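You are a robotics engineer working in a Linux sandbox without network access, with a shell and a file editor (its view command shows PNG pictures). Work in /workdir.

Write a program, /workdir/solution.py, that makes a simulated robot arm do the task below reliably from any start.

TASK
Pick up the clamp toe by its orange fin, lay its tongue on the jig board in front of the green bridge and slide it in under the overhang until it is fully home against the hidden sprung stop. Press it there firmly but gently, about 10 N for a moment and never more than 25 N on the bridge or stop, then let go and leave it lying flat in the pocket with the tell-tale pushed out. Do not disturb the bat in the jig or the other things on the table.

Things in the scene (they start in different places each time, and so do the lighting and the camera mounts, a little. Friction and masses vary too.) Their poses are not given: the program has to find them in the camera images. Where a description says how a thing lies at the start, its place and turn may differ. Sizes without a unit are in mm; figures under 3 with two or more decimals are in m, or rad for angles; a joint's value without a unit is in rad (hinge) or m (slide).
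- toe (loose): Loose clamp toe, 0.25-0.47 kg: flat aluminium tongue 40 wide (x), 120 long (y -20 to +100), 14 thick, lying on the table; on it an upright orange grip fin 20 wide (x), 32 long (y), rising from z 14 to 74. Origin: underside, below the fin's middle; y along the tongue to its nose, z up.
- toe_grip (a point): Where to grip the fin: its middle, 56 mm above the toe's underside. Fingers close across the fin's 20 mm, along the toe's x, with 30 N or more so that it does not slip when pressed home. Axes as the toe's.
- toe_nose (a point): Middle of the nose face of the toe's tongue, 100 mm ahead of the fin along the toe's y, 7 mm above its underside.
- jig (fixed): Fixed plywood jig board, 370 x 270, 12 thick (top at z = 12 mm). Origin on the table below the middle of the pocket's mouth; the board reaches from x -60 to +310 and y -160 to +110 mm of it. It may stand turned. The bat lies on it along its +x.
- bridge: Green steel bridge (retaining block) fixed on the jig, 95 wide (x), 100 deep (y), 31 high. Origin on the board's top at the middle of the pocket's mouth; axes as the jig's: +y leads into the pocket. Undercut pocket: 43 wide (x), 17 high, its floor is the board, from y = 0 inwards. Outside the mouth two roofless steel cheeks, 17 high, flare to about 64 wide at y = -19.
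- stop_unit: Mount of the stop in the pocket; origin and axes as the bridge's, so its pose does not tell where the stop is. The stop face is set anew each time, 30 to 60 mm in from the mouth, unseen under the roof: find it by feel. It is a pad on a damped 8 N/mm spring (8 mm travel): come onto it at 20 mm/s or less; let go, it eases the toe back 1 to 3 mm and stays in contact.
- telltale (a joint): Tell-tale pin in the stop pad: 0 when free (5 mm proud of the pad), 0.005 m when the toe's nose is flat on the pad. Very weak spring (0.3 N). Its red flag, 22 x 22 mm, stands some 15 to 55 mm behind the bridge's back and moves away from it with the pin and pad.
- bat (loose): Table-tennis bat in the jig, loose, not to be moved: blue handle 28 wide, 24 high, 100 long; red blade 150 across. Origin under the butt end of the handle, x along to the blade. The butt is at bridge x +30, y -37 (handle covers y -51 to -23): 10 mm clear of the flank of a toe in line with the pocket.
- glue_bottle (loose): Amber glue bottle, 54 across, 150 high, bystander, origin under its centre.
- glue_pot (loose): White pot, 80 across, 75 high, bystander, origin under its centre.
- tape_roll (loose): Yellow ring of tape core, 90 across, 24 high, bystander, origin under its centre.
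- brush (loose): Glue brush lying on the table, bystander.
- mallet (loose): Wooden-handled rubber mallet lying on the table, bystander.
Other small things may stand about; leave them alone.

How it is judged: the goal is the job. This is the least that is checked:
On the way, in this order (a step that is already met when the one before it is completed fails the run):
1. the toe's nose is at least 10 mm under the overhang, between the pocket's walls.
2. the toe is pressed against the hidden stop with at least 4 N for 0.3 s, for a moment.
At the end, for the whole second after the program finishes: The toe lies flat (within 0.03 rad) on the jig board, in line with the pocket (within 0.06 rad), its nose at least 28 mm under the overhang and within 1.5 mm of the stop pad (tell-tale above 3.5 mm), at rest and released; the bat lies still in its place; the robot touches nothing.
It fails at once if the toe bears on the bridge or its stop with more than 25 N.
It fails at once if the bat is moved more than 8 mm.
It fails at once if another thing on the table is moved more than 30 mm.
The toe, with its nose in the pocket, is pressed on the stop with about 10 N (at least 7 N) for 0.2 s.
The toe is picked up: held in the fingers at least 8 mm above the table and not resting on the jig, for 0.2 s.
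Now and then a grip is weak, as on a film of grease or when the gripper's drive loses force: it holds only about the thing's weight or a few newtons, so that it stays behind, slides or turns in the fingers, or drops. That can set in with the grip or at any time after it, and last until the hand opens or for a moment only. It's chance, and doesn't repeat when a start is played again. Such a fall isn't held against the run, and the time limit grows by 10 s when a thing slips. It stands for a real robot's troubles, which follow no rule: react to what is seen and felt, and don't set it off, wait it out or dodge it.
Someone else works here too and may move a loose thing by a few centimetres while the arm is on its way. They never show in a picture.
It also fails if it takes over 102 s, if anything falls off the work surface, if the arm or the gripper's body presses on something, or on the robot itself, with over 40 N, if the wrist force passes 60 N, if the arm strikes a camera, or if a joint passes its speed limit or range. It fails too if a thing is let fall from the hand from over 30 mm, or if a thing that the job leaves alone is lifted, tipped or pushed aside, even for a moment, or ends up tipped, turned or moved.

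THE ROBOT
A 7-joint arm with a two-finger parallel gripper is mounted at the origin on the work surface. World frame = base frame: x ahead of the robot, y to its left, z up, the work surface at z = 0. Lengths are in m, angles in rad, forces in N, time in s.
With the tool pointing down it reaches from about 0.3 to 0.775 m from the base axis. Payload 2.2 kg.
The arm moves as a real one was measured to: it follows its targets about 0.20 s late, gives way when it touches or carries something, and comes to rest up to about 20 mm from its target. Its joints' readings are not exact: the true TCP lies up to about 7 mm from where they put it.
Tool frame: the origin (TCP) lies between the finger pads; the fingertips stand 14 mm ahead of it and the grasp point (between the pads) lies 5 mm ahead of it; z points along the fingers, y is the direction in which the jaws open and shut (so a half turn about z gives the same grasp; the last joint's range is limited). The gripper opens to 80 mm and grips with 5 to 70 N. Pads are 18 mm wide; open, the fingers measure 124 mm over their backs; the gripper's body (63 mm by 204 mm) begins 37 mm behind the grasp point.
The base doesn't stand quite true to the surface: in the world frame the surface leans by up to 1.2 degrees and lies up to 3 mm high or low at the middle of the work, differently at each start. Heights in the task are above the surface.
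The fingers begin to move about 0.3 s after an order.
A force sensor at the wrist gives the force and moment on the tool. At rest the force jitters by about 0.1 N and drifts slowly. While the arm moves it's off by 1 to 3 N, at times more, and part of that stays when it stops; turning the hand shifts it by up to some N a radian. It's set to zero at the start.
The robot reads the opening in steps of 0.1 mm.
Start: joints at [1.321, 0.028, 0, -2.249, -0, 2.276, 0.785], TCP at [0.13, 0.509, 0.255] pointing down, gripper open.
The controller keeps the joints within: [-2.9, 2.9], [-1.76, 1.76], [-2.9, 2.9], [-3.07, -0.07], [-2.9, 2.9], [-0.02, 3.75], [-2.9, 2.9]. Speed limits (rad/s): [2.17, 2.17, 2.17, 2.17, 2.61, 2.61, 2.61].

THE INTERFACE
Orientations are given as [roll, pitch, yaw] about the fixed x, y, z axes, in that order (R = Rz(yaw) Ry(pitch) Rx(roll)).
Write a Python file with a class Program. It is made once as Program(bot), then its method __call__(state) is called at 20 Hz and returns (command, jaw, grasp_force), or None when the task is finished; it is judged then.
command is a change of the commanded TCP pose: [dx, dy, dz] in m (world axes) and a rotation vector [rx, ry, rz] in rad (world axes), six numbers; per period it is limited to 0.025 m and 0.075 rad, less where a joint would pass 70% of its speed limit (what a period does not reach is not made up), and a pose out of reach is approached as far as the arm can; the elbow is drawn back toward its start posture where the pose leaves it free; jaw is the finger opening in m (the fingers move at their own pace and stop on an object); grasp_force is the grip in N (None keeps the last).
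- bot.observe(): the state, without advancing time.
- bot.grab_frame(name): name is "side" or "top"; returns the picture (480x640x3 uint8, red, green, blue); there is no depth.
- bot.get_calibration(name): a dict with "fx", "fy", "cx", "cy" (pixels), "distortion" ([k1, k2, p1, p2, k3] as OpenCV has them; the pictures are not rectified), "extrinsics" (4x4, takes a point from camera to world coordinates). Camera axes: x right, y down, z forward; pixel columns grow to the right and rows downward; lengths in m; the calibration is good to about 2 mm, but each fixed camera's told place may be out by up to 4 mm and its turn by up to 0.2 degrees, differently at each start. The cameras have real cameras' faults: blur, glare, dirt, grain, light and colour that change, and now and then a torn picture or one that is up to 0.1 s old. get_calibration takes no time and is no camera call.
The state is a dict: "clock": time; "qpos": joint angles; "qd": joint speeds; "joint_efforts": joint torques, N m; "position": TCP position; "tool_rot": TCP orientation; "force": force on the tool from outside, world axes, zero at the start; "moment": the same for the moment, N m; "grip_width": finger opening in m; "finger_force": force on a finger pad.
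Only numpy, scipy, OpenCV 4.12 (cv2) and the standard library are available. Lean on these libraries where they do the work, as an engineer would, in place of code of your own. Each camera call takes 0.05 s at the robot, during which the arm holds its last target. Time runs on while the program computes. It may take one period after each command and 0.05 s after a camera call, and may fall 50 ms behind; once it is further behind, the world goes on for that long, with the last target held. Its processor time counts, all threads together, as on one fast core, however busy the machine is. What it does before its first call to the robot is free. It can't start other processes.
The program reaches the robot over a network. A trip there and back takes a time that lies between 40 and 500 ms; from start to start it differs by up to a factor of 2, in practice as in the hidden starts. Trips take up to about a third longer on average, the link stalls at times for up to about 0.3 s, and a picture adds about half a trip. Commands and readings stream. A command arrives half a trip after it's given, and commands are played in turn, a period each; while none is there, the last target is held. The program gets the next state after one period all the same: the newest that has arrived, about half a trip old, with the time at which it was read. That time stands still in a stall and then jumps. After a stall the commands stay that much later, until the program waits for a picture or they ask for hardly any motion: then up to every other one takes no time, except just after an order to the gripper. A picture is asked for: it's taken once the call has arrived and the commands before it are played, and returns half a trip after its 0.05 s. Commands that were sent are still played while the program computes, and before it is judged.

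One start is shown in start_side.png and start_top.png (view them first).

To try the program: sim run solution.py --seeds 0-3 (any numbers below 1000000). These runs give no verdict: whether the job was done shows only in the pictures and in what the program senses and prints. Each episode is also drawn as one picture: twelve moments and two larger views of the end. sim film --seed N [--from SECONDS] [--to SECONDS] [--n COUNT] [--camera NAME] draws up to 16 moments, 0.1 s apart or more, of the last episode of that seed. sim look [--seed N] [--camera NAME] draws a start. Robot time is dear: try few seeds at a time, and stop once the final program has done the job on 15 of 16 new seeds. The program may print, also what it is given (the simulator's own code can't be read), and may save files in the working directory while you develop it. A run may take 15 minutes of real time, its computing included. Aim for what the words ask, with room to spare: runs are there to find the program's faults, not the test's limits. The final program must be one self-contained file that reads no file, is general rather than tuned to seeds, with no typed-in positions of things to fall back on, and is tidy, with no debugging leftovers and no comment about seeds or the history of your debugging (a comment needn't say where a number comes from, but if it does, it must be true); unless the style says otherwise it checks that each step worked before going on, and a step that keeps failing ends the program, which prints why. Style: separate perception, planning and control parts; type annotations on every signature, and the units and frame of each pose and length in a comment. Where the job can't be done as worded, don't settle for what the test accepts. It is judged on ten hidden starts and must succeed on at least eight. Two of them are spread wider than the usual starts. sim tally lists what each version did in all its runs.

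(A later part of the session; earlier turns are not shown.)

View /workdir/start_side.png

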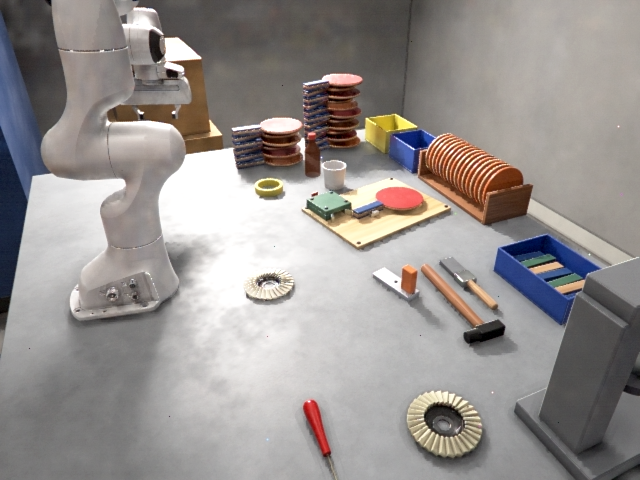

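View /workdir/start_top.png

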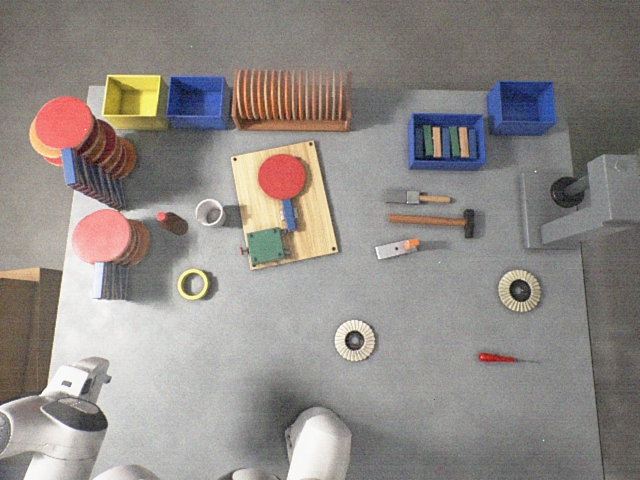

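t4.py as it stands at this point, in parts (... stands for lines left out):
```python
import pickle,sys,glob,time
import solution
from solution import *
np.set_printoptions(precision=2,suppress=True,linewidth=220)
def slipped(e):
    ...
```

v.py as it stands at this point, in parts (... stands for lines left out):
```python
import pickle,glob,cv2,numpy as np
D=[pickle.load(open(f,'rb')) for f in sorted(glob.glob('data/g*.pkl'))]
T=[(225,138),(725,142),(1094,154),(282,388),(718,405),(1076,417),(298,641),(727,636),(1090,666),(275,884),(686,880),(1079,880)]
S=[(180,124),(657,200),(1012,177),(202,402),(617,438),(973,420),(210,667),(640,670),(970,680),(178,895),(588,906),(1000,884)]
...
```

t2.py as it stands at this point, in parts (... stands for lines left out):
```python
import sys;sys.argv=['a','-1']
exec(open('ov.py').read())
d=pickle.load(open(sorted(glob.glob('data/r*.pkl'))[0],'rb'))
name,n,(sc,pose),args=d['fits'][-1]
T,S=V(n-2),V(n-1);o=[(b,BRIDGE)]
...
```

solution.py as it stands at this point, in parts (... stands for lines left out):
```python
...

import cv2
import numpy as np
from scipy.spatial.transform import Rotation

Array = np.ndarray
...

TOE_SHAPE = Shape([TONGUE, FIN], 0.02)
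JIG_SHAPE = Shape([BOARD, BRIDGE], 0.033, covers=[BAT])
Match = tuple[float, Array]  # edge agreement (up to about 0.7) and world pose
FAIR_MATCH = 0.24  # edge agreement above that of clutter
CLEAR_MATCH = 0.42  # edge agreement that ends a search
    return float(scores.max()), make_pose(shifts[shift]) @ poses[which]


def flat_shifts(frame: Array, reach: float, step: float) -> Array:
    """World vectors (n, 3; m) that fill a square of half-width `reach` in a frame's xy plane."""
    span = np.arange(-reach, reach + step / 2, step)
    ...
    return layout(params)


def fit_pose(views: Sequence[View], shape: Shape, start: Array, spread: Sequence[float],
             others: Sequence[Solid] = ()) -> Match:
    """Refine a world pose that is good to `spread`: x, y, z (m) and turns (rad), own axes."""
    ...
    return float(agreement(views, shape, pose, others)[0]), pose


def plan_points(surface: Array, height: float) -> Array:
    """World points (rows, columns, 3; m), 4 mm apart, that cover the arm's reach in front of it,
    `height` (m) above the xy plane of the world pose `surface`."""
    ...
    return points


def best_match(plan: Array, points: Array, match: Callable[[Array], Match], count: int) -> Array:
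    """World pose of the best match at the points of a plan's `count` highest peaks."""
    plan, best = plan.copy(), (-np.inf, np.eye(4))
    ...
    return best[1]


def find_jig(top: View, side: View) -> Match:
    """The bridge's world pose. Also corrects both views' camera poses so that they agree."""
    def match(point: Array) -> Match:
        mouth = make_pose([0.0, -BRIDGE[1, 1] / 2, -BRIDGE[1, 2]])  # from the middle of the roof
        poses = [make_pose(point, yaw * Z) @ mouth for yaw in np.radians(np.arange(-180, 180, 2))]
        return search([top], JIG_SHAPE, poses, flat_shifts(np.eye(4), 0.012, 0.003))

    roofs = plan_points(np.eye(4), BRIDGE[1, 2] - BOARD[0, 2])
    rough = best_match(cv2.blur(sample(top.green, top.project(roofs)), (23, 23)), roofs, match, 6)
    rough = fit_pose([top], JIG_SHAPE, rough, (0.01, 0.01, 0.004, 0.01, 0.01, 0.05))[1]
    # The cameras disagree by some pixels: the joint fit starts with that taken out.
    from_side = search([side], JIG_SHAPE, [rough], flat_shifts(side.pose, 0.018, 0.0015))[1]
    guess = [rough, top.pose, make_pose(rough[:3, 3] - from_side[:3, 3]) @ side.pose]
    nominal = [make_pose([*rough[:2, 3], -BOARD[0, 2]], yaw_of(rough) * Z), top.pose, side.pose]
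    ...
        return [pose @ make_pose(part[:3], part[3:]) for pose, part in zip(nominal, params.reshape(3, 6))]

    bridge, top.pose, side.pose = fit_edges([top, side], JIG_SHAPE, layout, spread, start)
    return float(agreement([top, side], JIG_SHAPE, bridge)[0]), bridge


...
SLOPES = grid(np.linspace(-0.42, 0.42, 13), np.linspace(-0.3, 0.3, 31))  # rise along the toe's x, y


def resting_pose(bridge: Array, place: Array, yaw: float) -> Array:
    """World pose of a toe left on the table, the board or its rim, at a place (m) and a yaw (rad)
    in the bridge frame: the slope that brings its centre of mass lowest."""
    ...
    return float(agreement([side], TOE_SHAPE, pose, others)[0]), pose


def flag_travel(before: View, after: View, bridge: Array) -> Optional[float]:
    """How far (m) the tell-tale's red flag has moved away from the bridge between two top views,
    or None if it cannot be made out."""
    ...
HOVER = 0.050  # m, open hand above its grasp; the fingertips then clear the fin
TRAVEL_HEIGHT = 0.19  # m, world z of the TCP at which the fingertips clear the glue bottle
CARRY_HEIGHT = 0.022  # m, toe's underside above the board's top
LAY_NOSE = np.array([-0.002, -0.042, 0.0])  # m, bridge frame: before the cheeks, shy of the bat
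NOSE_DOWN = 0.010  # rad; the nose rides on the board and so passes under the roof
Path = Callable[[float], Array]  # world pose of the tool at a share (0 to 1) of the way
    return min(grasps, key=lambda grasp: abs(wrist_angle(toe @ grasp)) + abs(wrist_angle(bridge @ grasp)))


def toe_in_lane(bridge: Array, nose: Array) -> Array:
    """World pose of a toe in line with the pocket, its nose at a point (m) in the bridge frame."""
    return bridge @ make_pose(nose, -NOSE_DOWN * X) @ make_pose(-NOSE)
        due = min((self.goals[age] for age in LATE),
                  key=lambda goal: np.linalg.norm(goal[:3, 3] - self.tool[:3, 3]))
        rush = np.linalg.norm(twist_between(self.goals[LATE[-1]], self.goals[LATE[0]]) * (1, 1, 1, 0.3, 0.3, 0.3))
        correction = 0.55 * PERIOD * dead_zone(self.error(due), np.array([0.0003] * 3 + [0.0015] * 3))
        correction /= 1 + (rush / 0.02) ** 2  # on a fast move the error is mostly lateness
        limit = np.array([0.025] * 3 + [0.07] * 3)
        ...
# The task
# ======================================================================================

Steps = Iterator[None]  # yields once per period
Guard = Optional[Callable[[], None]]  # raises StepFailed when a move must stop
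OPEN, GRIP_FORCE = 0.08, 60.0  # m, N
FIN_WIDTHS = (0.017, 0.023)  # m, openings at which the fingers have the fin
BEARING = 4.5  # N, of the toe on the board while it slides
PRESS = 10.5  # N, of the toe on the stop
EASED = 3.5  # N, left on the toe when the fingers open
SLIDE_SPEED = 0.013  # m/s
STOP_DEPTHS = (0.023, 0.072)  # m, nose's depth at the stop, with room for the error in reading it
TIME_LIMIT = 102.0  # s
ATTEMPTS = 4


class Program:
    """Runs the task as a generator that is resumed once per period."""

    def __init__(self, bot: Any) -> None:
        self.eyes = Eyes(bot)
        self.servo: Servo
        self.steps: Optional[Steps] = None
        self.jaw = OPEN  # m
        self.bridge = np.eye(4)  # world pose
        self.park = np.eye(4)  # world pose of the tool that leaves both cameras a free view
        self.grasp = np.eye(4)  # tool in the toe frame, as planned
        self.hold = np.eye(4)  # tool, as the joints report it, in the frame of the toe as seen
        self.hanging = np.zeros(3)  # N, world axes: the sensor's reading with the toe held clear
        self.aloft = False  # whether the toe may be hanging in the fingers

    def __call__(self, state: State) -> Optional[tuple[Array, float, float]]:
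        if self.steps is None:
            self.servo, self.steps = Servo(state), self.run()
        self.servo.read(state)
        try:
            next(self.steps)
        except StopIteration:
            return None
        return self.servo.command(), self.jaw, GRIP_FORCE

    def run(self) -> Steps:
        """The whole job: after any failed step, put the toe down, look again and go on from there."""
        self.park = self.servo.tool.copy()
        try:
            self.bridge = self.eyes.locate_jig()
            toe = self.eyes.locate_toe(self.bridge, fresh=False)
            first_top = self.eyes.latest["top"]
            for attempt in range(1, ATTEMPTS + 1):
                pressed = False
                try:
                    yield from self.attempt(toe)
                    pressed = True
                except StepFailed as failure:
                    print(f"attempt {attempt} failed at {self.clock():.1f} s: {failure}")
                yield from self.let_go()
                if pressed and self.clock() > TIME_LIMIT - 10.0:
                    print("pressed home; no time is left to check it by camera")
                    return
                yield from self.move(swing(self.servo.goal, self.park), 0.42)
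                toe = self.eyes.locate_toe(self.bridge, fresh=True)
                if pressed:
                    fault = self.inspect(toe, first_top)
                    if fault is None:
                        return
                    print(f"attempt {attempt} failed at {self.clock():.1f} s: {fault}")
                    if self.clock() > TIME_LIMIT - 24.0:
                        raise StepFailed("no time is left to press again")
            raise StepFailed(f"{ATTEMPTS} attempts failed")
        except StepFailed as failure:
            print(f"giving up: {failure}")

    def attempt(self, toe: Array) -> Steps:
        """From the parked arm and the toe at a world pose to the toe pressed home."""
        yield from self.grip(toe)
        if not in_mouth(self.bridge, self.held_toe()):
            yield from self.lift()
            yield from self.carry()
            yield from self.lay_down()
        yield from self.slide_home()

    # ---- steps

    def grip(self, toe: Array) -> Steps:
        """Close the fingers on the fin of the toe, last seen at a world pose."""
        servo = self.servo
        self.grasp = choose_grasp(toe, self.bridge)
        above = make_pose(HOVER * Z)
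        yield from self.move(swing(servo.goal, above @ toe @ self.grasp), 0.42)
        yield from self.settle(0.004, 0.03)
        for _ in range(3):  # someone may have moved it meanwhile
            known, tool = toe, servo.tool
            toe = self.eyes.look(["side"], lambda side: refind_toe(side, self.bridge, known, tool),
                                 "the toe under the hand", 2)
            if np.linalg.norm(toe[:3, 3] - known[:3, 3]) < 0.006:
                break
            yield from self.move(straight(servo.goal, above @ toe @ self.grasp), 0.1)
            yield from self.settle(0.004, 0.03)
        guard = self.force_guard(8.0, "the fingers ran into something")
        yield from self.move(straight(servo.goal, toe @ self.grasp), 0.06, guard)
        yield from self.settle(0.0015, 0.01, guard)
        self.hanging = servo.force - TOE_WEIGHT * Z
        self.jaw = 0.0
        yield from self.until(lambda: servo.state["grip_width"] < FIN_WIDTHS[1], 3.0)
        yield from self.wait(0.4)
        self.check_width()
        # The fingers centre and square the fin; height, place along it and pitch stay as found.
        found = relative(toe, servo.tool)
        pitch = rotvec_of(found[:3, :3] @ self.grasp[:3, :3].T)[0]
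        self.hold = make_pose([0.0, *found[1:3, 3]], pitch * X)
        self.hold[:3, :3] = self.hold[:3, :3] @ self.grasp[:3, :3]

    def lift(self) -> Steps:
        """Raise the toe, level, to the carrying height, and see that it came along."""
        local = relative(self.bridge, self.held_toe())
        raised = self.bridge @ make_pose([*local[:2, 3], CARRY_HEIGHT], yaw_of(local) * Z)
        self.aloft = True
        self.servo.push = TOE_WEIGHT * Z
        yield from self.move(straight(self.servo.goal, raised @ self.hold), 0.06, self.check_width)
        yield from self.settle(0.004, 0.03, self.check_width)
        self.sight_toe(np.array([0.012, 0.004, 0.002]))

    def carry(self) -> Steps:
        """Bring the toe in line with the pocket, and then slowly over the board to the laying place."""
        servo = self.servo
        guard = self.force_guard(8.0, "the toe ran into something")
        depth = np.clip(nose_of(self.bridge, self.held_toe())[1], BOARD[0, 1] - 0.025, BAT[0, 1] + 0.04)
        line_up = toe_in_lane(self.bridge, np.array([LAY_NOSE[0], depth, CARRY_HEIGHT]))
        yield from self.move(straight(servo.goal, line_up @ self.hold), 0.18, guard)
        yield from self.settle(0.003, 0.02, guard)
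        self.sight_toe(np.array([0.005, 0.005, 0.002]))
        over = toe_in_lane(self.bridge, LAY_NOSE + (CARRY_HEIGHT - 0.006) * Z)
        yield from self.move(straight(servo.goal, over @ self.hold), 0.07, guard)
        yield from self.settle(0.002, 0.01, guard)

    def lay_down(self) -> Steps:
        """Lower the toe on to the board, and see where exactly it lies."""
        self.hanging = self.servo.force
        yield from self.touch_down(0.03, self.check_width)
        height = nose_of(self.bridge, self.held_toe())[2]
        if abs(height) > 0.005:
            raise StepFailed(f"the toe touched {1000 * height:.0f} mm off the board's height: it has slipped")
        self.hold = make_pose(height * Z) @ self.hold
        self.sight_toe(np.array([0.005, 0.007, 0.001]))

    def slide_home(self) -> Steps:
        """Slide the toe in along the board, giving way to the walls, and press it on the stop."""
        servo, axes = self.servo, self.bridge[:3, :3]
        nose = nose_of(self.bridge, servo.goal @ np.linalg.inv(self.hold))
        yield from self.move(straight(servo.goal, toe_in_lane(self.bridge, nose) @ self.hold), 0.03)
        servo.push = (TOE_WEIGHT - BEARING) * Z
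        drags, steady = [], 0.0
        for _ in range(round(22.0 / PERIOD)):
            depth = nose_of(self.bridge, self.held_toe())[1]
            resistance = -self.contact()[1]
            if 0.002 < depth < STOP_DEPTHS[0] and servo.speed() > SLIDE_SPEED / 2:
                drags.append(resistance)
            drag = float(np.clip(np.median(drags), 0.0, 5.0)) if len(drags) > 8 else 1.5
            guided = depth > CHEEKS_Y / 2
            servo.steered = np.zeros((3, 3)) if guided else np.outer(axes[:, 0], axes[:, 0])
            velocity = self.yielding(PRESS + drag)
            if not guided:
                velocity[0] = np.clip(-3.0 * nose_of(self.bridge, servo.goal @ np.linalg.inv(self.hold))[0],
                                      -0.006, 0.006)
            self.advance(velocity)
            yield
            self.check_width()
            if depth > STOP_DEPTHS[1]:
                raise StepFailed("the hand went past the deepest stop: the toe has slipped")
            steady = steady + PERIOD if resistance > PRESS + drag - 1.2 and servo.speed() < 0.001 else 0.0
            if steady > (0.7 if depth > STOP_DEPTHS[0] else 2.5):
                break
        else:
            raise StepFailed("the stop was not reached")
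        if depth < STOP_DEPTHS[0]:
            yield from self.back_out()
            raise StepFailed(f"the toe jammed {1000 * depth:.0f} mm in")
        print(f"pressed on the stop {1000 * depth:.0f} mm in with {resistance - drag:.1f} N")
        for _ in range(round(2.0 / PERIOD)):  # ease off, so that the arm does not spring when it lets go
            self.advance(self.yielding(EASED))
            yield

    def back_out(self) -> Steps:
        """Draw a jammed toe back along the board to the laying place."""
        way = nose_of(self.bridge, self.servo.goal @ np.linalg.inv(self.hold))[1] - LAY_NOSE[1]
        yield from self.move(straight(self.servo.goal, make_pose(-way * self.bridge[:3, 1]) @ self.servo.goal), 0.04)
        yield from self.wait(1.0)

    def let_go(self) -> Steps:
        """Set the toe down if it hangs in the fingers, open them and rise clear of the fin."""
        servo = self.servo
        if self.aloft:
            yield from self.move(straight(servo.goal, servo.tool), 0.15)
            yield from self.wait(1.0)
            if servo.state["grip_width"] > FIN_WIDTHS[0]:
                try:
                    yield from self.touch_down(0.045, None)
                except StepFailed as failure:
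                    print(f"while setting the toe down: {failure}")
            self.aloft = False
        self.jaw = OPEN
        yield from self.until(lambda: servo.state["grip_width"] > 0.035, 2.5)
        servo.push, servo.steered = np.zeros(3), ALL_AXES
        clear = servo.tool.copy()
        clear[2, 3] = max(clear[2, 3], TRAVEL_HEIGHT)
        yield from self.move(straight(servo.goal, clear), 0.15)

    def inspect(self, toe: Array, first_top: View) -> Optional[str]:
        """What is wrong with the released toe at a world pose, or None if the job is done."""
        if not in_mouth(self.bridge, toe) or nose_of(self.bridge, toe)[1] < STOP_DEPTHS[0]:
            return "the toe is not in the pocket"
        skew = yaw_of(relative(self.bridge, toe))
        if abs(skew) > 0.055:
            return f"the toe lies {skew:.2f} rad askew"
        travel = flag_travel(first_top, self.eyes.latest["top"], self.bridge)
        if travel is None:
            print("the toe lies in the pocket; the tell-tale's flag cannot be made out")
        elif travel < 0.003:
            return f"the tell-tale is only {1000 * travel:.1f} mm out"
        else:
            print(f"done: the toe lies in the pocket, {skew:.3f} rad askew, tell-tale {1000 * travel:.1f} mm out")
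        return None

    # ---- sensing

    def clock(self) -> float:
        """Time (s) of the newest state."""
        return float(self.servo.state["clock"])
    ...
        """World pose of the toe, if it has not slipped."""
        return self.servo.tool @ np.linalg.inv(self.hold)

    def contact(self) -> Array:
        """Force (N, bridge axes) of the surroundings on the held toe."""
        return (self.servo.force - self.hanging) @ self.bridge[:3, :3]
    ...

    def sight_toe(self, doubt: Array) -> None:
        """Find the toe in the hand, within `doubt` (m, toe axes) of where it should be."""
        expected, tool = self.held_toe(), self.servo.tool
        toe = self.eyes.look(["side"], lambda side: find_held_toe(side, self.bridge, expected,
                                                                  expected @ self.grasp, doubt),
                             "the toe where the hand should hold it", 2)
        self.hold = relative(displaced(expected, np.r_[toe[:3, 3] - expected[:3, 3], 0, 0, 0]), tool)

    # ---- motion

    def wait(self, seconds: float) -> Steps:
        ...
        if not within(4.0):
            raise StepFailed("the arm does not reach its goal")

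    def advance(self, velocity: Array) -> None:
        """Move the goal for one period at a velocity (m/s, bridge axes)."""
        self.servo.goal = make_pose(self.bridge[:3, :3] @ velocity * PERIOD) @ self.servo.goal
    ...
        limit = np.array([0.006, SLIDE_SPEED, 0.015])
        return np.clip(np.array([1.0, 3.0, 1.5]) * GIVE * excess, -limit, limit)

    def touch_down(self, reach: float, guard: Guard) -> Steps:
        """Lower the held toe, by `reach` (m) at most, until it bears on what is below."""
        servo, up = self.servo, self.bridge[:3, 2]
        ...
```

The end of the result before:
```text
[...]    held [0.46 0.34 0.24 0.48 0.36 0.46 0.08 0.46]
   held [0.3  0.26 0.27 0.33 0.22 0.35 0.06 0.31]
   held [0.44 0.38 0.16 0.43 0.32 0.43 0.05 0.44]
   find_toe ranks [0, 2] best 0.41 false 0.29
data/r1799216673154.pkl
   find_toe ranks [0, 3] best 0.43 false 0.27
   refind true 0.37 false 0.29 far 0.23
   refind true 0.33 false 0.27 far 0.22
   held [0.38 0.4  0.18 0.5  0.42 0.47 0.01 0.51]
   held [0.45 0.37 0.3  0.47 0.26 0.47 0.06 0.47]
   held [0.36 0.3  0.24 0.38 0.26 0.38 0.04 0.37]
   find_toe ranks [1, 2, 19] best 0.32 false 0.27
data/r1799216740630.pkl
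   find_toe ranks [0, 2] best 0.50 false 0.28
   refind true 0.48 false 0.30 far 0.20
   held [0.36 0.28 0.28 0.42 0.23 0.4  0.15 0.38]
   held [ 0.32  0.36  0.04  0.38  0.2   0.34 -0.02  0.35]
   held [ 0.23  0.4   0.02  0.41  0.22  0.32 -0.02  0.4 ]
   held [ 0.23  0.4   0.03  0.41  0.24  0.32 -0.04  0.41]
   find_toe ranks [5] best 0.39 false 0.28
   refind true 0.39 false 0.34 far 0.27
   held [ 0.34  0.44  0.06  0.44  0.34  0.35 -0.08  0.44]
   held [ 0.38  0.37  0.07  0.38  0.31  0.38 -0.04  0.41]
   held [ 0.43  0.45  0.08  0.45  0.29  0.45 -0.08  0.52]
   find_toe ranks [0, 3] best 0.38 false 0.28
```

```bash
cd /workdir; cat > t5.py <<'E'
import solution
from solution import *
from scipy.spatial import ConvexHull
def fin_contrast(view,pose,others,shifts):
    corners=transform(pose,grid(*FIN.T));middle=corners.mean(axis=0)
    outline=view.project(corners);sides=ConvexHull(outline).equations
    pixels=grid(*(np.arange(lo-4,hi+4,1.2) for lo,hi in zip(outline.min(0),outline.max(0))))
    out=(pixels@sides[:,:2].T+sides[:,2]).max(axis=1)
    depth=(middle-view.pose[:3,3])@view.pose[:3,2]
    pts=transform(view.pose,np.c_[pixels,np.ones(len(pixels))]@np.linalg.inv(view.matrix).T*(depth-.012))
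    keep=(np.abs(out)>.6)&(out<3.5)&~hidden(pts,view.pose[:3,3],others)
    inside=(out[keep]<0)*1.;inside-=inside.mean()
    moved=view.project(middle+shifts)-view.project(middle)
    v=sample(getattr(view,CH),pixels[keep]+moved[:,None]);v=v-v.mean(1,keepdims=True)
    return (v*inside).mean(1)/np.sqrt((v.var(1)+.01**2)*inside.var()+1e-12)
import sys;CH=sys.argv[1];W=float(sys.argv[2])
A=solution.agreement
def ag(views,shape,pose,others=(),shifts=np.zeros((1,3))):
    return A(views,shape,pose,others,shifts)+W*np.mean([fin_contrast(v,pose,others,shifts) for v in views],0)
I=View.__init__
def init(s,*a):
    I(s,*a);sm=np.maximum(cv2.GaussianBlur(s.image,(0,0),.7),0);g=np.median(sm[160::8,::8].reshape(-1,3),axis=0)+1
    r,gr,b=cv2.split(sm*(g.mean()/g).astype('f'));s.rg=(r-gr)/(r+gr+b+30)
View.__init__=init
solution.agreement=agreement=ag
exec(open('t4.py').read().replace('from solution import *',''))
E
python3 t5.py rg 0.5 > a.txt & python3 t5.py orange 0.5 > b.txt; wait; paste a.txt b.txt | expand -t 60
```

```text
data/r1799216356006.pkl                                     data/r1799216356006.pkl
   find_toe ranks [0, 1, 8] best 0.99 false 0.48               find_toe ranks [0, 1, 8] best 0.99 false 0.49
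   refind true 0.97 false 0.60 far 0.42                        refind true 0.97 false 0.60 far 0.42
   held [0.88 0.72 0.7  0.89 0.6  0.86 0.37 0.87]              held [0.88 0.72 0.71 0.88 0.6  0.86 0.35 0.86]
   held [0.87 0.78 0.47 0.91 0.63 0.97 0.41 0.98]              held [0.87 0.78 0.47 0.91 0.63 0.97 0.42 0.98]
   held [0.84 0.82 0.6  0.83 0.72 0.81 0.41 0.8 ]              held [0.84 0.8  0.6  0.83 0.72 0.79 0.39 0.8 ]
   find_toe ranks [0, 6, 8] best 0.81 false 0.48               find_toe ranks [0, 6, 8] best 0.81 false 0.49
data/r1799216532605.pkl                                     data/r1799216532605.pkl
   find_toe ranks [0, 2] best 1.04 false 0.51                  find_toe ranks [0, 2] best 1.04 false 0.51
   refind true 0.93 false 0.67 far 0.44                        refind true 0.93 false 0.67 far 0.44
   held [0.75 0.74 0.42 0.79 0.54 0.83 0.41 0.8 ]              held [0.75 0.73 0.42 0.79 0.55 0.82 0.41 0.8 ]
   held [0.85 0.78 0.51 0.86 0.65 0.88 0.5  0.85]              held [0.84 0.77 0.51 0.85 0.65 0.88 0.5  0.85]
   held [0.76 0.73 0.48 0.78 0.66 0.8  0.3  0.79]              held [0.74 0.71 0.48 0.77 0.65 0.79 0.31 0.77]
   find_toe ranks [1] best 0.80 false 0.52                     find_toe ranks [1] best 0.79 false 0.55
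data/r1799216607355.pkl                                     data/r1799216607355.pkl
   find_toe ranks [0, 1] best 0.90 false 0.50                  find_toe ranks [0, 1] best 0.90 false 0.50
   refind true 0.78 false 0.68 far 0.60                        refind true 0.77 false 0.68 far 0.59
   held [0.87 0.72 0.61 0.88 0.8  0.85 0.43 0.85]              held [0.86 0.71 0.61 0.88 0.79 0.85 0.43 0.85]
   held [0.73 0.62 0.72 0.74 0.6  0.75 0.41 0.74]              held [0.72 0.61 0.72 0.73 0.6  0.74 0.41 0.74]
   held [0.85 0.79 0.58 0.85 0.75 0.84 0.39 0.85]              held [0.85 0.79 0.59 0.84 0.75 0.84 0.39 0.85]
   find_toe ranks [0, 2] best 0.78 false 0.50                  find_toe ranks [0, 2] best 0.77 false 0.50
data/r1799216673154.pkl                                     data/r1799216673154.pkl
   find_toe ranks [0, 3] best 0.81 false 0.57                  find_toe ranks [0, 3] best 0.80 false 0.57
   refind true 0.72 false 0.63 far 0.52                        refind true 0.71 false 0.62 far 0.50
   refind true 0.69 false 0.61 far 0.48                        refind true 0.67 false 0.60 far 0.47
   held [0.79 0.8  0.59 0.91 0.84 0.87 0.35 0.93]              held [0.77 0.79 0.57 0.89 0.82 0.85 0.35 0.91]
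   held [0.87 0.73 0.73 0.89 0.71 0.89 0.32 0.9 ]              held [0.85 0.71 0.74 0.87 0.7  0.87 0.32 0.89]
   held [0.75 0.65 0.67 0.78 0.69 0.77 0.34 0.77]              held [0.74 0.64 0.68 0.78 0.69 0.77 0.34 0.77]
   find_toe ranks [0, 6] best 0.57 false 0.53                  find_toe ranks [1, 4, 14, 15] best 0.62 false 0.57
data/r1799216740630.pkl                                     data/r1799216740630.pkl
   find_toe ranks [0, 2] best 0.88 false 0.52                  find_toe ranks [0, 2] best 0.91 false 0.52
   refind true 0.92 false 0.69 far 0.43                        refind true 0.92 false 0.69 far 0.42
   held [0.81 0.72 0.67 0.88 0.6  0.85 0.39 0.84]              held [0.81 0.72 0.67 0.87 0.6  0.84 0.38 0.83]
   held [0.75 0.76 0.4  0.78 0.64 0.76 0.31 0.75]              held [0.75 0.76 0.4  0.78 0.63 0.75 0.31 0.74]
   held [0.63 0.77 0.32 0.77 0.65 0.69 0.3  0.77]              held [0.62 0.75 0.33 0.76 0.65 0.68 0.31 0.76]
   held [0.64 0.78 0.34 0.78 0.67 0.72 0.29 0.79]              held [0.62 0.77 0.35 0.77 0.66 0.71 0.3  0.78]
   find_toe ranks [5] best 0.66 false 0.51                     find_toe ranks [5] best 0.66 false 0.51
   refind true 0.69 false 0.65 far 0.51                        refind true 0.67 false 0.63 far 0.49
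   held [0.73 0.79 0.44 0.78 0.74 0.72 0.32 0.79]              held [0.73 0.78 0.44 0.77 0.73 0.71 0.32 0.78]
   held [0.76 0.75 0.48 0.75 0.73 0.76 0.28 0.78]              held [0.75 0.74 0.47 0.74 0.71 0.74 0.29 0.77]
   held [0.85 0.84 0.42 0.86 0.73 0.86 0.28 0.92]              held [0.83 0.82 0.43 0.84 0.72 0.84 0.29 0.9 ]
   find_toe ranks [0, 3, 14] best 0.62 false 0.51              find_toe ranks [0, 3, 14] best 0.66 false 0.51
```

```bash
cd /workdir; python3 - <<'E'
s=open('solution.py').read()
def rep(a,b,n=1):
    global s
    assert s.count(a)==n,(a,s.count(a)); s=s.replace(a,b)
def between(a,b,new):
    global s
    i=s.index(a);j=s.index(b,i);s=s[:i]+new+s[j:]
rep("from scipy.spatial.transform","from scipy.spatial import ConvexHull\nfrom scipy.spatial.transform")
between("Match = tuple[float, Array]","def flat_shifts",'''NO_SHIFT = np.zeros((1, 3))
Match = tuple[float, Array]  # score and world pose
Score = Callable[[Array, Array], Array]  # scores of a world pose under world shifts (n, 3; m)
# A fair score is above those of clutter; a clear one ends a search.
JIG_FAIR, JIG_CLEAR = 0.32, 0.42
TOE_FAIR, TOE_CLEAR = 0.56, 0.74
EXPECTED_BONUS = 0.1  # added to the score of a toe that is where it was left


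def edge_score(views: Sequence[View], shape: Shape, others: Sequence[Solid] = ()) -> Score:
    """Scores, up to about 0.7, how well the pictures bear out the shape's edges."""
    def score(pose: Array, shifts: Array) -> Array:
        total, weight = np.zeros(len(shifts)), 1.0
        for view in views:
            pieces, weights = shape.visible(view, pose, others)
            if len(pieces) == 0:
                continue
            ends = transform(pose, pieces)
            along = np.diff(view.project(ends), axis=1)[:, 0]
            angle = 2 * np.arctan2(along[:, 0], -along[:, 1])
            wanted = weights[:, None] * np.stack([np.cos(angle), np.sin(angle)], axis=1)
            found = sample(view.direction, view.project(ends.mean(axis=1) + shifts[:, None]))
            total += found.reshape(len(shifts), -1) @ wanted.ravel()
            weight += weights.sum()
        return total / weight

    return score


def fin_contrast(view: View, toe: Array, shifts: Array, others: Sequence[Solid]) -> Array:
    """Correlation of the fin's outline with the picture's orange, for each world shift (n, 3; m)
    of the toe's world pose."""
    corners = transform(toe, grid(*FIN.T))
    middle, outline = corners.mean(axis=0), view.project(corners)
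    pixels = grid(*map(np.arange, outline.min(axis=0) - 4, outline.max(axis=0) + 4, (1.2, 1.2)))
    sides = ConvexHull(outline).equations
    outside = (pixels @ sides[:, :2].T + sides[:, 2]).max(axis=1)  # pixels beyond the outline
    depth = (middle - view.pose[:3, 3]) @ view.pose[:3, 2] - FIN[1, 0]
    points = transform(view.pose, depth * np.c_[pixels, np.ones(len(pixels))] @ np.linalg.inv(view.matrix).T)
    keep = (np.abs(outside) > 0.6) & (outside < 3.5) & ~hidden(points, view.pose[:3, 3], others)
    if not keep.any():
        return np.zeros(len(shifts))
    wanted = (outside[keep] < 0) - np.mean(outside[keep] < 0)
    found = sample(view.orange, pixels[keep] + (view.project(middle + shifts) - view.project(middle))[:, None])
    return found @ wanted / len(wanted) / np.sqrt((found.var(axis=1) + 1e-4) * wanted.var() + 1e-12)


def toe_score(views: Sequence[View], others: Sequence[Solid]) -> Score:
    """Scores, up to about 1, the toe's edges and the colour of its fin together."""
    edges = edge_score(views, TOE_SHAPE, others)
    return lambda pose, shifts: edges(pose, shifts) + 0.5 * np.mean(
        [fin_contrast(view, pose, shifts, others) for view in views], axis=0)


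def search(score: Score, poses: Sequence[Array], shifts: Array = NO_SHIFT) -> Match:
    """The best of all world poses and world shifts (n, 3; m) of them."""
    scores = np.array([score(pose, shifts) for pose in poses])
    which, shift = np.unravel_index(scores.argmax(), scores.shape)
    return float(scores.max()), make_pose(shifts[shift]) @ poses[which]


''')
between("def fit_pose","def plan_points",'''def fit_pose(views: Sequence[View], shape: Shape, expected: Array, spread: Sequence[float],
             others: Sequence[Solid] = (), offset: Array = NO_SHIFT[0]) -> Array:
    """Refine a world pose that is good to `spread`: x, y, z (m) and turns (rad), own axes.
    The fit starts `offset` (m, own axes) away from it."""
    def layout(params: Array) -> list[Array]:
        return [expected @ make_pose(params[:3], params[3:]), *(view.pose for view in views)]

    return fit_edges(views, shape, layout, np.array(spread), np.r_[offset, 0, 0, 0], others)[0]


''')
between("def best_match","def find_jig",'''def peaks(plan: Array, points: Array, count: int) -> list[Array]:
    """The world points (m) at a plan's highest peaks, best first."""
    plan, found = plan.copy(), []
    for _ in range(count):
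        row, column = np.unravel_index(plan.argmax(), plan.shape)
        plan[max(row - 4, 0):row + 5, max(column - 4, 0):column + 5] = -np.inf
        found.append(points[row, column])
    return found


def best_match(points: Sequence[Array], match: Callable[[Array], Match], clear: float) -> Array:
    """World pose of the first clear match at some world points (m), or else of the best one."""
    best = (-np.inf, np.eye(4))
    for point in points:
        best = max(best, match(point), key=lambda result: result[0])
        if best[0] > clear:
            break
    return best[1]


''')
rep("search([top], JIG_SHAPE, poses,","search(edge_score([top], JIG_SHAPE), poses,")
rep("""    rough = best_match(cv2.blur(sample(top.green, top.project(roofs)), (23, 23)), roofs, match, 6)
""","""    greenness = cv2.blur(sample(top.green, top.project(roofs)), (23, 23))
    rough = best_match(peaks(greenness, roofs, 6), match, JIG_CLEAR)
""")
rep("0.01, 0.01, 0.05))[1]","0.01, 0.01, 0.05))")
rep("search([side], JIG_SHAPE, [rough],","search(edge_score([side], JIG_SHAPE), [rough],")
rep("return float(agreement([top, side], JIG_SHAPE, bridge)[0]), bridge","return search(edge_score([top, side], JIG_SHAPE), [bridge])")
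between("def resting_pose","def flag_travel",'''def resting_pose(bridge: Array, toe: Array) -> Array:
    """World pose in which a toe rests on the table, the board or its rim, straight above or below
    the world pose `toe`: the slope that brings its centre of mass lowest."""
    local = relative(bridge, toe)
    flat = make_pose([*local[:2, 3], 0.0], yaw_of(local) * Z)
    sole = transform(flat, SOLE)[:, :2]
    ground = np.where(((sole > BOARD[0, :2]) & (sole < BOARD[1, :2])).all(axis=1), 0.0, BOARD[0, 2])
    if np.ptp(ground) == 0:
        return bridge @ flat @ make_pose(ground[0] * Z)
    heights = (ground - SLOPES @ SOLE[:, :2].T).max(axis=1)
    best = (heights + SLOPES[:, 1] * TOE_CENTRE_Y).argmin()
    return bridge @ flat @ make_pose(heights[best] * Z, [SLOPES[best, 1], -SLOPES[best, 0], 0.0])


def fit_resting_toe(views: Sequence[View], bridge: Array, rough: Array, others: Sequence[Solid]) -> Match:
    """Refine the rough world pose of a toe that rests on the table or the jig."""
    start = resting_pose(bridge, rough)
    lean = 0.05 if tilt_of(relative(bridge, start)) > 0.01 else 0.005  # rad
    height = 0.003 if len(views) > 1 else 0.0005  # m; one view cannot tell height from distance
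    toe = fit_pose(views, TOE_SHAPE, start, (0.01, 0.01, height, lean, lean, 0.1), others)
    return search(toe_score(views, others), [toe])


def fin_plan(top: View, side: View, feet: Array) -> Array:
    """How much it looks as if a fin stood at each of the world points `feet` (rows, columns, 3; m)."""
    def narrow_orange(view: View, heights: Sequence[float]) -> Array:
        narrow = cv2.morphologyEx(view.orange, cv2.MORPH_TOPHAT, np.ones((1, 25), np.uint8))
        return np.mean([np.sqrt(sample(narrow, view.project(feet + height * Z))) for height in heights], axis=0)

    on_fin, above_fin = (0.03, 0.045, 0.06, 0.07), (0.12,)  # m
    seen = [narrow_orange(top, on_fin), narrow_orange(side, on_fin) - 0.7 * narrow_orange(side, above_fin)]
    return cv2.blur((np.min(seen, axis=0) + 0.5 * np.mean(seen, axis=0)).astype(np.float32), (3, 3))


def find_toe(top: View, side: View, bridge: Array, left_at: Sequence[Array] = ()) -> Match:
    """The world pose of the toe, standing anywhere within reach, but most likely at one of the
    world points (m) `left_at`."""
    views, others = [top, side], [(bridge, BRIDGE)]

    def favoured(match: Match) -> Match:
        near = any(np.linalg.norm(match[1][:2, 3] - point[:2]) < 0.025 for point in left_at)
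        return match[0] + EXPECTED_BONUS * near, match[1]

    def match(foot: Array) -> Match:
        poses = [resting_pose(bridge, make_pose(foot, yaw * Z)) for yaw in np.radians(np.arange(-180, 180, 5))]
        shifts = flat_shifts(bridge, 0.012, 0.003)
        pose = search(edge_score(views, TOE_SHAPE, others), poses, shifts)[1]
        return favoured(search(toe_score(views, others), [pose], shifts / 2))

    feet = plan_points(bridge @ TABLE, 0.0)
    rough = best_match([*left_at, *peaks(fin_plan(top, side, feet), feet, 14)], match, TOE_CLEAR)
    return favoured(fit_resting_toe(views, bridge, rough, others))


def refind_toe(side: View, bridge: Array, toe: Array, tool: Array) -> Match:
    """The world pose of a toe last seen at `toe`, from the side alone, with the open hand above it
    at the world pose `tool`. A toe that has not moved keeps its pose."""
    others = [(bridge, BRIDGE), (tool, HAND)]
    score = toe_score([side], others)
    unmoved = search(score, [toe], flat_shifts(bridge, 0.004, 0.001))[0] + EXPECTED_BONUS / 2
    poses = [toe @ make_pose([0, 0, 0], yaw * Z) for yaw in np.radians(np.arange(-40, 41, 5))]
    rough = search(score, poses, flat_shifts(bridge, 0.066, 0.003))[1]
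    moved = fit_resting_toe([side], bridge, rough, others)
    return moved if moved[0] > unmoved else (unmoved, toe)


def find_held_toe(side: View, bridge: Array, expected: Array, tool: Array, doubt: Array) -> Match:
    """The world pose of the toe in the hand, whose world pose is `tool`; `doubt` (m, toe axes) is
    how far from the world pose `expected` it may be."""
    others = [(bridge, BRIDGE), (tool, HAND), *((tool, finger) for finger in SHUT_FINGERS)]
    score = toe_score([side], others)
    shifts = grid(np.linspace(-doubt[0], doubt[0], 17), np.linspace(-doubt[1], doubt[1], 9), [0.0])
    offset = relative(expected, search(score, [expected], shifts @ expected[:3, :3].T)[1])[:3, 3]
    toe = fit_pose([side], TOE_SHAPE, expected, (*(doubt / 2), 0.01, 0.01, 0.015), others, offset)
    return search(score, [toe])


''')
between("    def look(","# ====",'''    def look(self, names: Sequence[str], find: Callable[..., Match], fair: float, what: str) -> Array:
        """World pose that `find` gets, with a score above `fair`, out of fresh views from the cameras."""
        for _ in range(3):
            for name in names:
                self.latest[name] = View(self.bot.grab_frame(name), self.calibration[name], self.cameras[name])
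            score, pose = find(*(self.latest[name] for name in names))
            if score > fair:
                return pose
        raise StepFailed(f"cannot see {what}")

    def survey(self) -> tuple[Array, Array]:
        """World poses of the bridge and the toe. Later views use the camera poses corrected here."""
        bridge = self.look(("top", "side"), find_jig, JIG_FAIR, "the jig")
        self.cameras = {name: view.pose for name, view in self.latest.items()}
        score, toe = find_toe(self.latest["top"], self.latest["side"], bridge)
        return bridge, toe if score > TOE_FAIR else self.locate_toe(bridge, [])

    def locate_toe(self, bridge: Array, left_at: Sequence[Array]) -> Array:
        """World pose of the toe at rest, with the arm out of the way."""
        return self.look(("top", "side"), lambda top, side: find_toe(top, side, bridge, left_at),
                         TOE_FAIR, "the toe standing upright")

    def check_toe(self, bridge: Array, toe: Array, tool: Array) -> Array:
        """World pose of the toe under the open hand."""
        return self.look(("side",), lambda side: refind_toe(side, bridge, toe, tool),
                         TOE_FAIR, "the toe under the hand")

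    def locate_held_toe(self, bridge: Array, expected: Array, tool: Array, doubt: Array) -> Array:
        """World pose of the toe in the hand."""
        return self.look(("side",), lambda side: find_held_toe(side, bridge, expected, tool, doubt),
                         TOE_FAIR, "the toe where the hand should hold it")


''')
rep("np.array([0.0003] * 3 + [0.0015] * 3)","np.array([0.0007] * 3 + [0.003] * 3)")
between("Steps = Iterator[None]","    # ---- sensing",'''Steps = Iterator[None]  # yields once per period
Guard = Optional[Callable[[], None]]  # raises StepFailed when a move must stop
OPEN = 0.08  # m
FIRM_GRIP, SOFT_GRIP = 60.0, 5.0  # N
FIN_WIDTHS = (0.017, 0.023)  # m, openings at which the fingers have the fin
BEARING = 4.5  # N, of the toe on the board while it slides
PRESS = 11.0  # N, aimed at on the stop; the force comes up to it from below
EASED = 3.5  # N, left on the toe when the fingers open
SLIDE_SPEED = 0.013  # m/s
STOP_DEPTHS = (0.020, 0.076)  # m, nose's depth at the stop, with room for the error in reading it
TIME_LIMIT = 102.0  # s
CHECK_TIME, PRESS_AGAIN_TIME = 12.0, 32.0  # s, needed to park and look, and to press once more
ATTEMPTS = 4


class Program:
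    """Runs the task as a generator that is resumed once per period."""

    def __init__(self, bot: Any) -> None:
        self.eyes = Eyes(bot)
        self.servo: Servo
        self.steps: Optional[Steps] = None
        self.jaw, self.grip_force = OPEN, FIRM_GRIP  # m, N
        self.bridge = np.eye(4)  # world pose
        self.grasp = np.eye(4)  # tool in the toe frame, as planned
        self.hold = np.eye(4)  # tool, as the joints report it, in the frame of the toe as seen
        self.hanging = np.zeros(3)  # N, world axes: the sensor's reading with the toe held clear
        self.aloft = False  # whether the toe may be hanging in the fingers

    def __call__(self, state: State) -> Optional[tuple[Array, float, float]]:
        if self.steps is None:
            self.servo, self.steps = Servo(state), self.run()
        self.servo.read(state)
        try:
            next(self.steps)
        except StopIteration:
            return None
        except StepFailed as failure:
            print(f"giving up at {self.clock():.1f} s: {failure}")
            return None
        return self.servo.command(), self.jaw, self.grip_force

    def run(self) -> Steps:
        """The whole job: after any failed step, put the toe down, look again and go on from there."""
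        park = self.servo.tool  # world pose that leaves both cameras a free view
        self.bridge, toe = self.eyes.survey()
        first_top = self.eyes.latest["top"]
        for attempt in range(1, ATTEMPTS + 1):
            pressed = False
            try:
                yield from self.attempt(toe)
                pressed = True
            except StepFailed as failure:
                print(f"attempt {attempt} failed at {self.clock():.1f} s: {failure}")
            if self.aloft:
                yield from self.set_down()
            left_at = self.held_toe()[:3, 3]
            yield from self.let_go()
            if pressed and self.clock() > TIME_LIMIT - CHECK_TIME:
                print("pressed home; no time is left to check it by camera")
                return
            yield from self.move(swing(self.servo.goal, park), 0.42)
            toe = self.eyes.locate_toe(self.bridge, [left_at])
            if pressed:
                fault = self.inspect(toe, first_top)
                if fault is None:
                    return
                print(f"attempt {attempt} failed at {self.clock():.1f} s: {fault}")
                if self.clock() > TIME_LIMIT - PRESS_AGAIN_TIME:
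                    raise StepFailed("no time is left to press again")
        raise StepFailed(f"{ATTEMPTS} attempts failed")

    def attempt(self, toe: Array) -> Steps:
        """From the parked arm and the toe at a world pose to the toe pressed home."""
        yield from self.grip(toe)
        if not in_mouth(self.bridge, self.held_toe()):
            yield from self.lift()
            yield from self.carry()
            yield from self.lay_down()
        yield from self.slide_home()

    # ---- steps

    def grip(self, toe: Array) -> Steps:
        """Close the fingers on the fin of the toe, last seen at a world pose."""
        servo, above = self.servo, make_pose(HOVER * Z)
        self.grasp = self.hold = choose_grasp(toe, self.bridge)
        yield from self.move(swing(servo.goal, above @ toe @ self.grasp), 0.42)
        for _ in range(3):  # someone may have moved it meanwhile
            yield from self.settle(0.005, 0.03)
            known, toe = toe, self.eyes.check_toe(self.bridge, toe, servo.tool)
            if np.linalg.norm(toe[:3, 3] - known[:3, 3]) < 0.006:
                break
            yield from self.move(straight(servo.goal, above @ toe @ self.grasp), 0.1)
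        guard = self.force_guard(8.0, "the fingers ran into something")
        yield from self.move(straight(servo.goal, toe @ self.grasp), 0.06, guard)
        yield from self.settle(0.0025, 0.015, guard)
        self.hanging = servo.force - TOE_WEIGHT * Z
        self.jaw, self.grip_force = 0.0, FIRM_GRIP
        yield from self.until(lambda: servo.state["grip_width"] < FIN_WIDTHS[1], 3.0)
        yield from self.wait(0.5)
        self.check_width()
        self.hold = hold_after_closing(relative(toe, servo.tool), self.grasp)

    def lift(self) -> Steps:
        """Raise the toe, level, to the carrying height, and see that it came along."""
        local = relative(self.bridge, self.held_toe())
        raised = self.bridge @ make_pose([*local[:2, 3], CARRY_HEIGHT], yaw_of(local) * Z)
        self.aloft = True
        self.servo.push = TOE_WEIGHT * Z
        yield from self.move(straight(self.servo.goal, raised @ self.hold), 0.06, self.check_width)
        yield from self.settle(0.005, 0.03, self.check_width)
        self.sight_toe(np.array([0.012, 0.004, 0.002]))

    def carry(self) -> Steps:
        """Bring the toe in line with the pocket, and then over the board to the laying place."""
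        guard = self.force_guard(7.0, "the toe ran into something")
        depth = np.clip(nose_of(self.bridge, self.held_toe())[1], BOARD[0, 1] - 0.025, LINE_UP_Y)
        yield from self.bring_nose(np.array([LAY_NOSE[0], depth, CARRY_HEIGHT]), 0.18, guard)
        self.sight_toe(np.array([0.006, 0.006, 0.002]))
        if depth < BOARD[0, 1]:  # a toe that has sagged would catch on the rim: cross it by a short step
            yield from self.bring_nose(np.array([LAY_NOSE[0], BOARD[0, 1] + 0.022, CARRY_HEIGHT]), 0.06, guard)
        yield from self.bring_nose(LAY_NOSE + (CARRY_HEIGHT - 0.008) * Z, 0.09, guard)

    def lay_down(self) -> Steps:
        """Lower the toe on to the board, and see where exactly it lies."""
        yield from self.settle(0.002, 0.012, self.check_width)
        self.hanging = self.servo.force
        yield from self.touch_down(self.check_width)
        height = nose_of(self.bridge, self.held_toe())[2]
        if abs(height) > 0.005:
            raise StepFailed(f"the toe touched {1000 * height:.0f} mm off the board's height: it has slipped")
        self.aloft = False
        self.hold = make_pose(height * Z) @ self.hold
        self.sight_toe(np.array([0.006, 0.008, 0.001]))

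    def slide_home(self) -> Steps:
        """Slide the toe in along the board, giving way to the walls, and press it on the stop."""
        servo, across = self.servo, self.bridge[:3, 0]
        servo.push = (TOE_WEIGHT - BEARING) * Z
        yield from self.move(straight(servo.goal, toe_in_lane(self.bridge, self.goal_nose()) @ self.hold), 0.03)
        drags, steady = [], 0.0
        for _ in range(round(22.0 / PERIOD)):
            depth, resistance = nose_of(self.bridge, self.held_toe())[1], -self.contact()[1]
            # Friction and the sensor's offset are read inside the pocket, short of any stop.
            if 0.002 < depth < STOP_DEPTHS[0] and servo.speed() > SLIDE_SPEED / 2:
                drags.append(resistance)
            drag = float(np.clip(np.median(drags), 0.0, 5.0)) if len(drags) > 8 else 1.5
            velocity = self.yielding(PRESS + drag)
            if depth < CHEEKS_Y / 2:  # the cheeks do not guide it yet: steer for the middle
                servo.steered = np.outer(across, across)
                velocity[0] = np.clip(-3.0 * self.goal_nose()[0], -0.006, 0.006)
            else:
                servo.steered = np.zeros((3, 3))
            self.advance(velocity)
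            yield
            self.check_width()
            if depth > STOP_DEPTHS[1]:
                raise StepFailed("the hand went past the deepest stop: the toe has slipped")
            steady = steady + PERIOD if resistance > PRESS + drag - 1.6 and servo.speed() < 0.001 else 0.0
            if steady > (0.7 if depth > STOP_DEPTHS[0] else 2.5):
                break
        else:
            raise StepFailed("the stop was not reached")
        if depth < STOP_DEPTHS[0]:
            back = make_pose((LAY_NOSE[1] - self.goal_nose()[1]) * self.bridge[:3, 1])
            yield from self.move(straight(servo.goal, back @ servo.goal), 0.04)
            yield from self.wait(1.0)
            raise StepFailed(f"the toe jammed {1000 * depth:.0f} mm in and was drawn back")
        print(f"pressed on the stop {1000 * depth:.0f} mm in with {resistance - drag:.1f} N")
        for _ in range(round(2.0 / PERIOD)):  # ease off, so that the arm does not spring when it lets go
            self.advance(self.yielding(EASED))
            yield

    def set_down(self) -> Steps:
        """Stop, and put the toe down where it is, however it now hangs in the fingers."""
        servo = self.servo
        yield from self.wait(0.8)
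        yield from self.move(straight(servo.goal, servo.tool), 0.15)
        yield from self.wait(0.8)
        self.aloft = False
        try:
            self.check_width()
            yield from self.touch_down(self.check_width)
            lying = resting_pose(self.bridge, self.held_toe()) @ self.hold
            if servo.tool[2, 3] - lying[2, 3] > 0.005:  # it touches early: let it turn back in a soft grip
                self.grip_force = SOFT_GRIP
                yield from self.wait(0.4)
                guard = self.force_guard(15.0, "the toe does not lie down")
                yield from self.move(straight(servo.goal, lying), 0.03, guard)
                yield from self.wait(0.8)
        except StepFailed as failure:
            print(f"while setting the toe down: {failure}")

    def let_go(self) -> Steps:
        """Open the fingers and rise clear of everything."""
        servo = self.servo
        self.jaw, self.grip_force = OPEN, FIRM_GRIP
        yield from self.until(lambda: servo.state["grip_width"] > 0.035, 3.0)
        if servo.state["grip_width"] < 0.035:
            raise StepFailed("the fingers do not open")
        servo.push, servo.steered = np.zeros(3), ALL_AXES
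        clear = servo.tool.copy()
        clear[2, 3] = max(clear[2, 3], TRAVEL_HEIGHT)
        yield from self.move(straight(servo.goal, clear), 0.15)

    def inspect(self, toe: Array, first_top: View) -> Optional[str]:
        """What is wrong with the released toe at a world pose, or None if the job is done."""
        if not in_mouth(self.bridge, toe) or nose_of(self.bridge, toe)[1] < STOP_DEPTHS[0]:
            return "the toe is not in the pocket"
        skew = yaw_of(relative(self.bridge, toe))
        if abs(skew) > 0.055:
            return f"the toe lies {skew:.2f} rad askew"
        travel = flag_travel(first_top, self.eyes.latest["top"], self.bridge)
        if travel is None:
            print("done: the toe lies in the pocket, but the tell-tale's flag cannot be made out")
        elif travel < 0.003:
            return f"the tell-tale is only {1000 * travel:.1f} mm out"
        else:
            print(f"done: the toe lies in the pocket, {skew:.3f} rad askew, tell-tale {1000 * travel:.1f} mm out")
        return None

''')
rep('''    def contact(self)''','''    def goal_nose(self) -> Array:
        """Where (m, bridge frame) the servo's goal would put the toe's nose."""
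        return nose_of(self.bridge, self.servo.goal @ np.linalg.inv(self.hold))

    def contact(self)''')
between("        expected, tool = self.held_toe()","    # ---- motion",'''        expected = self.held_toe()
        toe = self.eyes.locate_held_toe(self.bridge, expected, expected @ self.grasp, doubt)
        self.hold = relative(make_pose(toe[:3, 3] - expected[:3, 3]) @ expected, self.servo.tool)

''')
rep('''    def advance(self''','''    def bring_nose(self, nose: Array, speed: float, guard: Guard) -> Steps:
        """Carry the toe, at up to `speed` (m/s), until it is in line with its nose at a point
        (m, bridge frame)."""
        yield from self.move(straight(self.servo.goal, toe_in_lane(self.bridge, nose) @ self.hold), speed, guard)
        yield from self.settle(0.004, 0.025, guard)

    def advance(self''')
s=s[:s.index("    def touch_down")]+'''    def touch_down(self, guard: Callable[[], None]) -> Steps:
        """Lower the held toe until it bears on what is below."""
        servo, up = self.servo, self.bridge[:3, 2]
        servo.steered = ALL_AXES - np.outer(up, up)
        steady = 0.0
        for _ in range(round(7.0 / PERIOD)):
            guard()
            bearing = self.contact()[2]
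            steady = steady + PERIOD if bearing > BEARING / 2 and servo.speed() < 0.003 else 0.0
            if steady > 0.3:
                break
            self.advance(Z * (-0.012 if bearing < 1.5 else self.yielding(0.0)[2]))
            yield
        else:
            raise StepFailed("nothing was felt under the toe")
        # From here on the push, not a goal below the surface, makes the toe bear.
        servo.goal = make_pose(up * (up @ (servo.tool - servo.goal)[:3, 3])) @ servo.goal
        servo.push = (TOE_WEIGHT - BEARING) * Z
        yield from self.wait(0.3)
'''
rep('''def toe_in_lane''','''def hold_after_closing(found: Array, grasp: Array) -> Array:
    """Tool pose in the toe frame once the fingers have closed, from the one `found` before and the
    planned `grasp`: they centre and square the fin, but height, place along it and pitch stay."""
    pitch = twist_between(grasp, found)[3]
    return displaced(grasp, np.r_[0.0, found[1:3, 3] - grasp[1:3, 3], pitch * X])


def toe_in_lane''')
rep("LAY_NOSE = ","LINE_UP_Y = -0.07  # m, bridge frame: the nose lines up no nearer than this, short of the bat's handle\nLAY_NOSE = ")
open('solution.py','w').write(s)
E
cat > reg.py <<'E'
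# offline regression of perception over all saved pictures
import pickle,glob,time
from solution import *
np.set_printoptions(precision=1,suppress=True,linewidth=220)
for f in sorted(glob.glob('data/g*.pkl')):
    d=pickle.load(open(f,'rb'));V=[View(d[n][0],d['cal'][n],d['cal'][n]['extrinsics']) for n in('top','side')]
    s,b=find_jig(*V);t0=time.process_time();s2,t=find_toe(*V,b);print('%.2f %.2f'%(s,s2),t[:3,3]*1e3,'%.2f'%(time.process_time()-t0))
for f in sorted(glob.glob('data/r*.pkl')):
    d=pickle.load(open(f,'rb'));b=d['b'];print(f)
    V=lambda i:View(d['pics'][i][1],d['cal'][d['pics'][i][0]],d['cams'][d['pics'][i][0]])
    for k,(name,n,(sc,pose),a) in enumerate(d['fits'][1:]):
        S=V(n-1);T=V(n-2);t0=time.process_time()
        r=find_toe(T,S,b,[pose[:3,3]+.008] if k else []) if name=='find_toe' else globals()[name](S,*a)
        print('  %-14s %.2f'%(name,r[0]),relative(pose,r[1])[:3,3]*1e3,'%.1f  t%.2f'%(np.degrees(yaw_of(relative(pose,r[1]))),time.process_time()-t0))
E
python3 reg.py
```

```text
0.66 1.14 [ 494.2 -149.5   -3.2] 0.18
0.67 1.04 [ 498.2 -455.5   -2.4] 0.18
0.65 1.09 [ 463.5 -366.4   -7.1] 0.18
0.65 1.05 [ 472.1 -299.6   -4.9] 0.13
0.67 1.02 [ 434.9 -419.3    0.2] 0.14
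0.53 0.92 [ 374.5 -301.1   -8. ] 0.13
0.61 1.01 [ 470.7 -373.8   -0.3] 0.17
0.56 1.09 [ 441.7 -430.3   -7.2] 0.18
0.64 1.12 [ 348.3 -354.9   -0.6] 0.16
0.54 0.82 [ 413.7 -293.6    0.6] 0.17
0.67 1.14 [ 410.1 -342.4   -1.8] 0.18
0.46 0.99 [ 451.  -298.7    2.8] 0.16
data/r1799216356006.pkl
  find_toe       1.04 [ 0.  -0.  -0.1] 0.0  t0.17
  refind_toe     1.00 [-0. -0. -0.] -0.0  t2.45
  find_held_toe  0.87 [0. 0. 0.] 0.0  t0.06
  find_held_toe  0.82 [0. 0. 0.] 0.0  t0.04
  find_held_toe  0.83 [0. 0. 0.] -0.0  t0.01
  find_toe       0.89 [-0.3 -0.1  0.1] -0.9  t0.13
data/r1799216532605.pkl
  find_toe       1.02 [ 0.1  0.2 -0.1] 0.1  t0.18
  refind_toe     0.99 [0. 0. 0.] 0.0  t2.33
  find_held_toe  0.72 [-0.  0.  0.] -0.0  t0.08
  find_held_toe  0.79 [-0.  0.  0.] -0.0  t0.02
  find_held_toe  0.73 [-0. -0. -0.] -0.0  t0.01
  find_toe       0.91 [ 0.  -0.1  0. ] -0.1  t0.13
data/r1799216607355.pkl
  find_toe       0.92 [-0.  0. -0.] -0.1  t0.13
  refind_toe     0.82 [-0.  0.  0.] 0.0  t1.75
  find_held_toe  0.83 [-0.  -0.1 -0. ] 0.0  t0.06
  find_held_toe  0.69 [ 0. -0. -0.] 0.0  t0.05
  find_held_toe  0.80 [ 0.1 -0.1 -0. ] 0.1  t0.01
  find_toe       0.89 [ 0.3  0.1 -0.1] 0.4  t0.15
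data/r1799216673154.pkl
  find_toe       0.82 [ 0.  0. -0.] 0.1  t0.17
  refind_toe     0.67 [-0.   0.1  0. ] -0.2  t2.11
  refind_toe     0.71 [-0.1  0.1  0. ] 0.4  t1.82
  find_held_toe  0.71 [-0. -0. -0.] 0.0  t0.05
  find_held_toe  0.81 [-0. -0. -0.] -0.0  t0.04
  find_held_toe  0.73 [0.  0.1 0. ] 0.0  t0.02
  find_toe       0.72 [ 0.5  2.5 -1.3] -0.0  t1.50
data/r1799216740630.pkl
  find_toe       0.91 [ 0. -0.  0.] -0.0  t0.14
  refind_toe     1.00 [-0.  0. -0.] 0.0  t1.88
  find_held_toe  0.76 [0. 0. 0.] 0.0  t0.06
  find_held_toe  0.69 [-0.1  0.   0. ] -0.0  t0.04
  find_held_toe  0.57 [ 0.  0. -0.] 0.0  t0.01
  find_held_toe  0.62 [0. 0. 0.] -0.0  t0.01
  find_toe       0.79 [-0.  0.  0.] -0.0  t0.15
  refind_toe     0.74 [ 0.3  4.4 -0.5] -0.2  t1.36
  find_held_toe  0.72 [ 0. -0. -0.] -0.0  t0.05
  find_held_toe  0.73 [-0. -0. -0.] 0.0  t0.04
  find_held_toe  0.83 [0. 0. 0.] -0.0  t0.01
  find_toe       0.75 [ 0.2  1.9 -0.9] -0.0  t0.13
```

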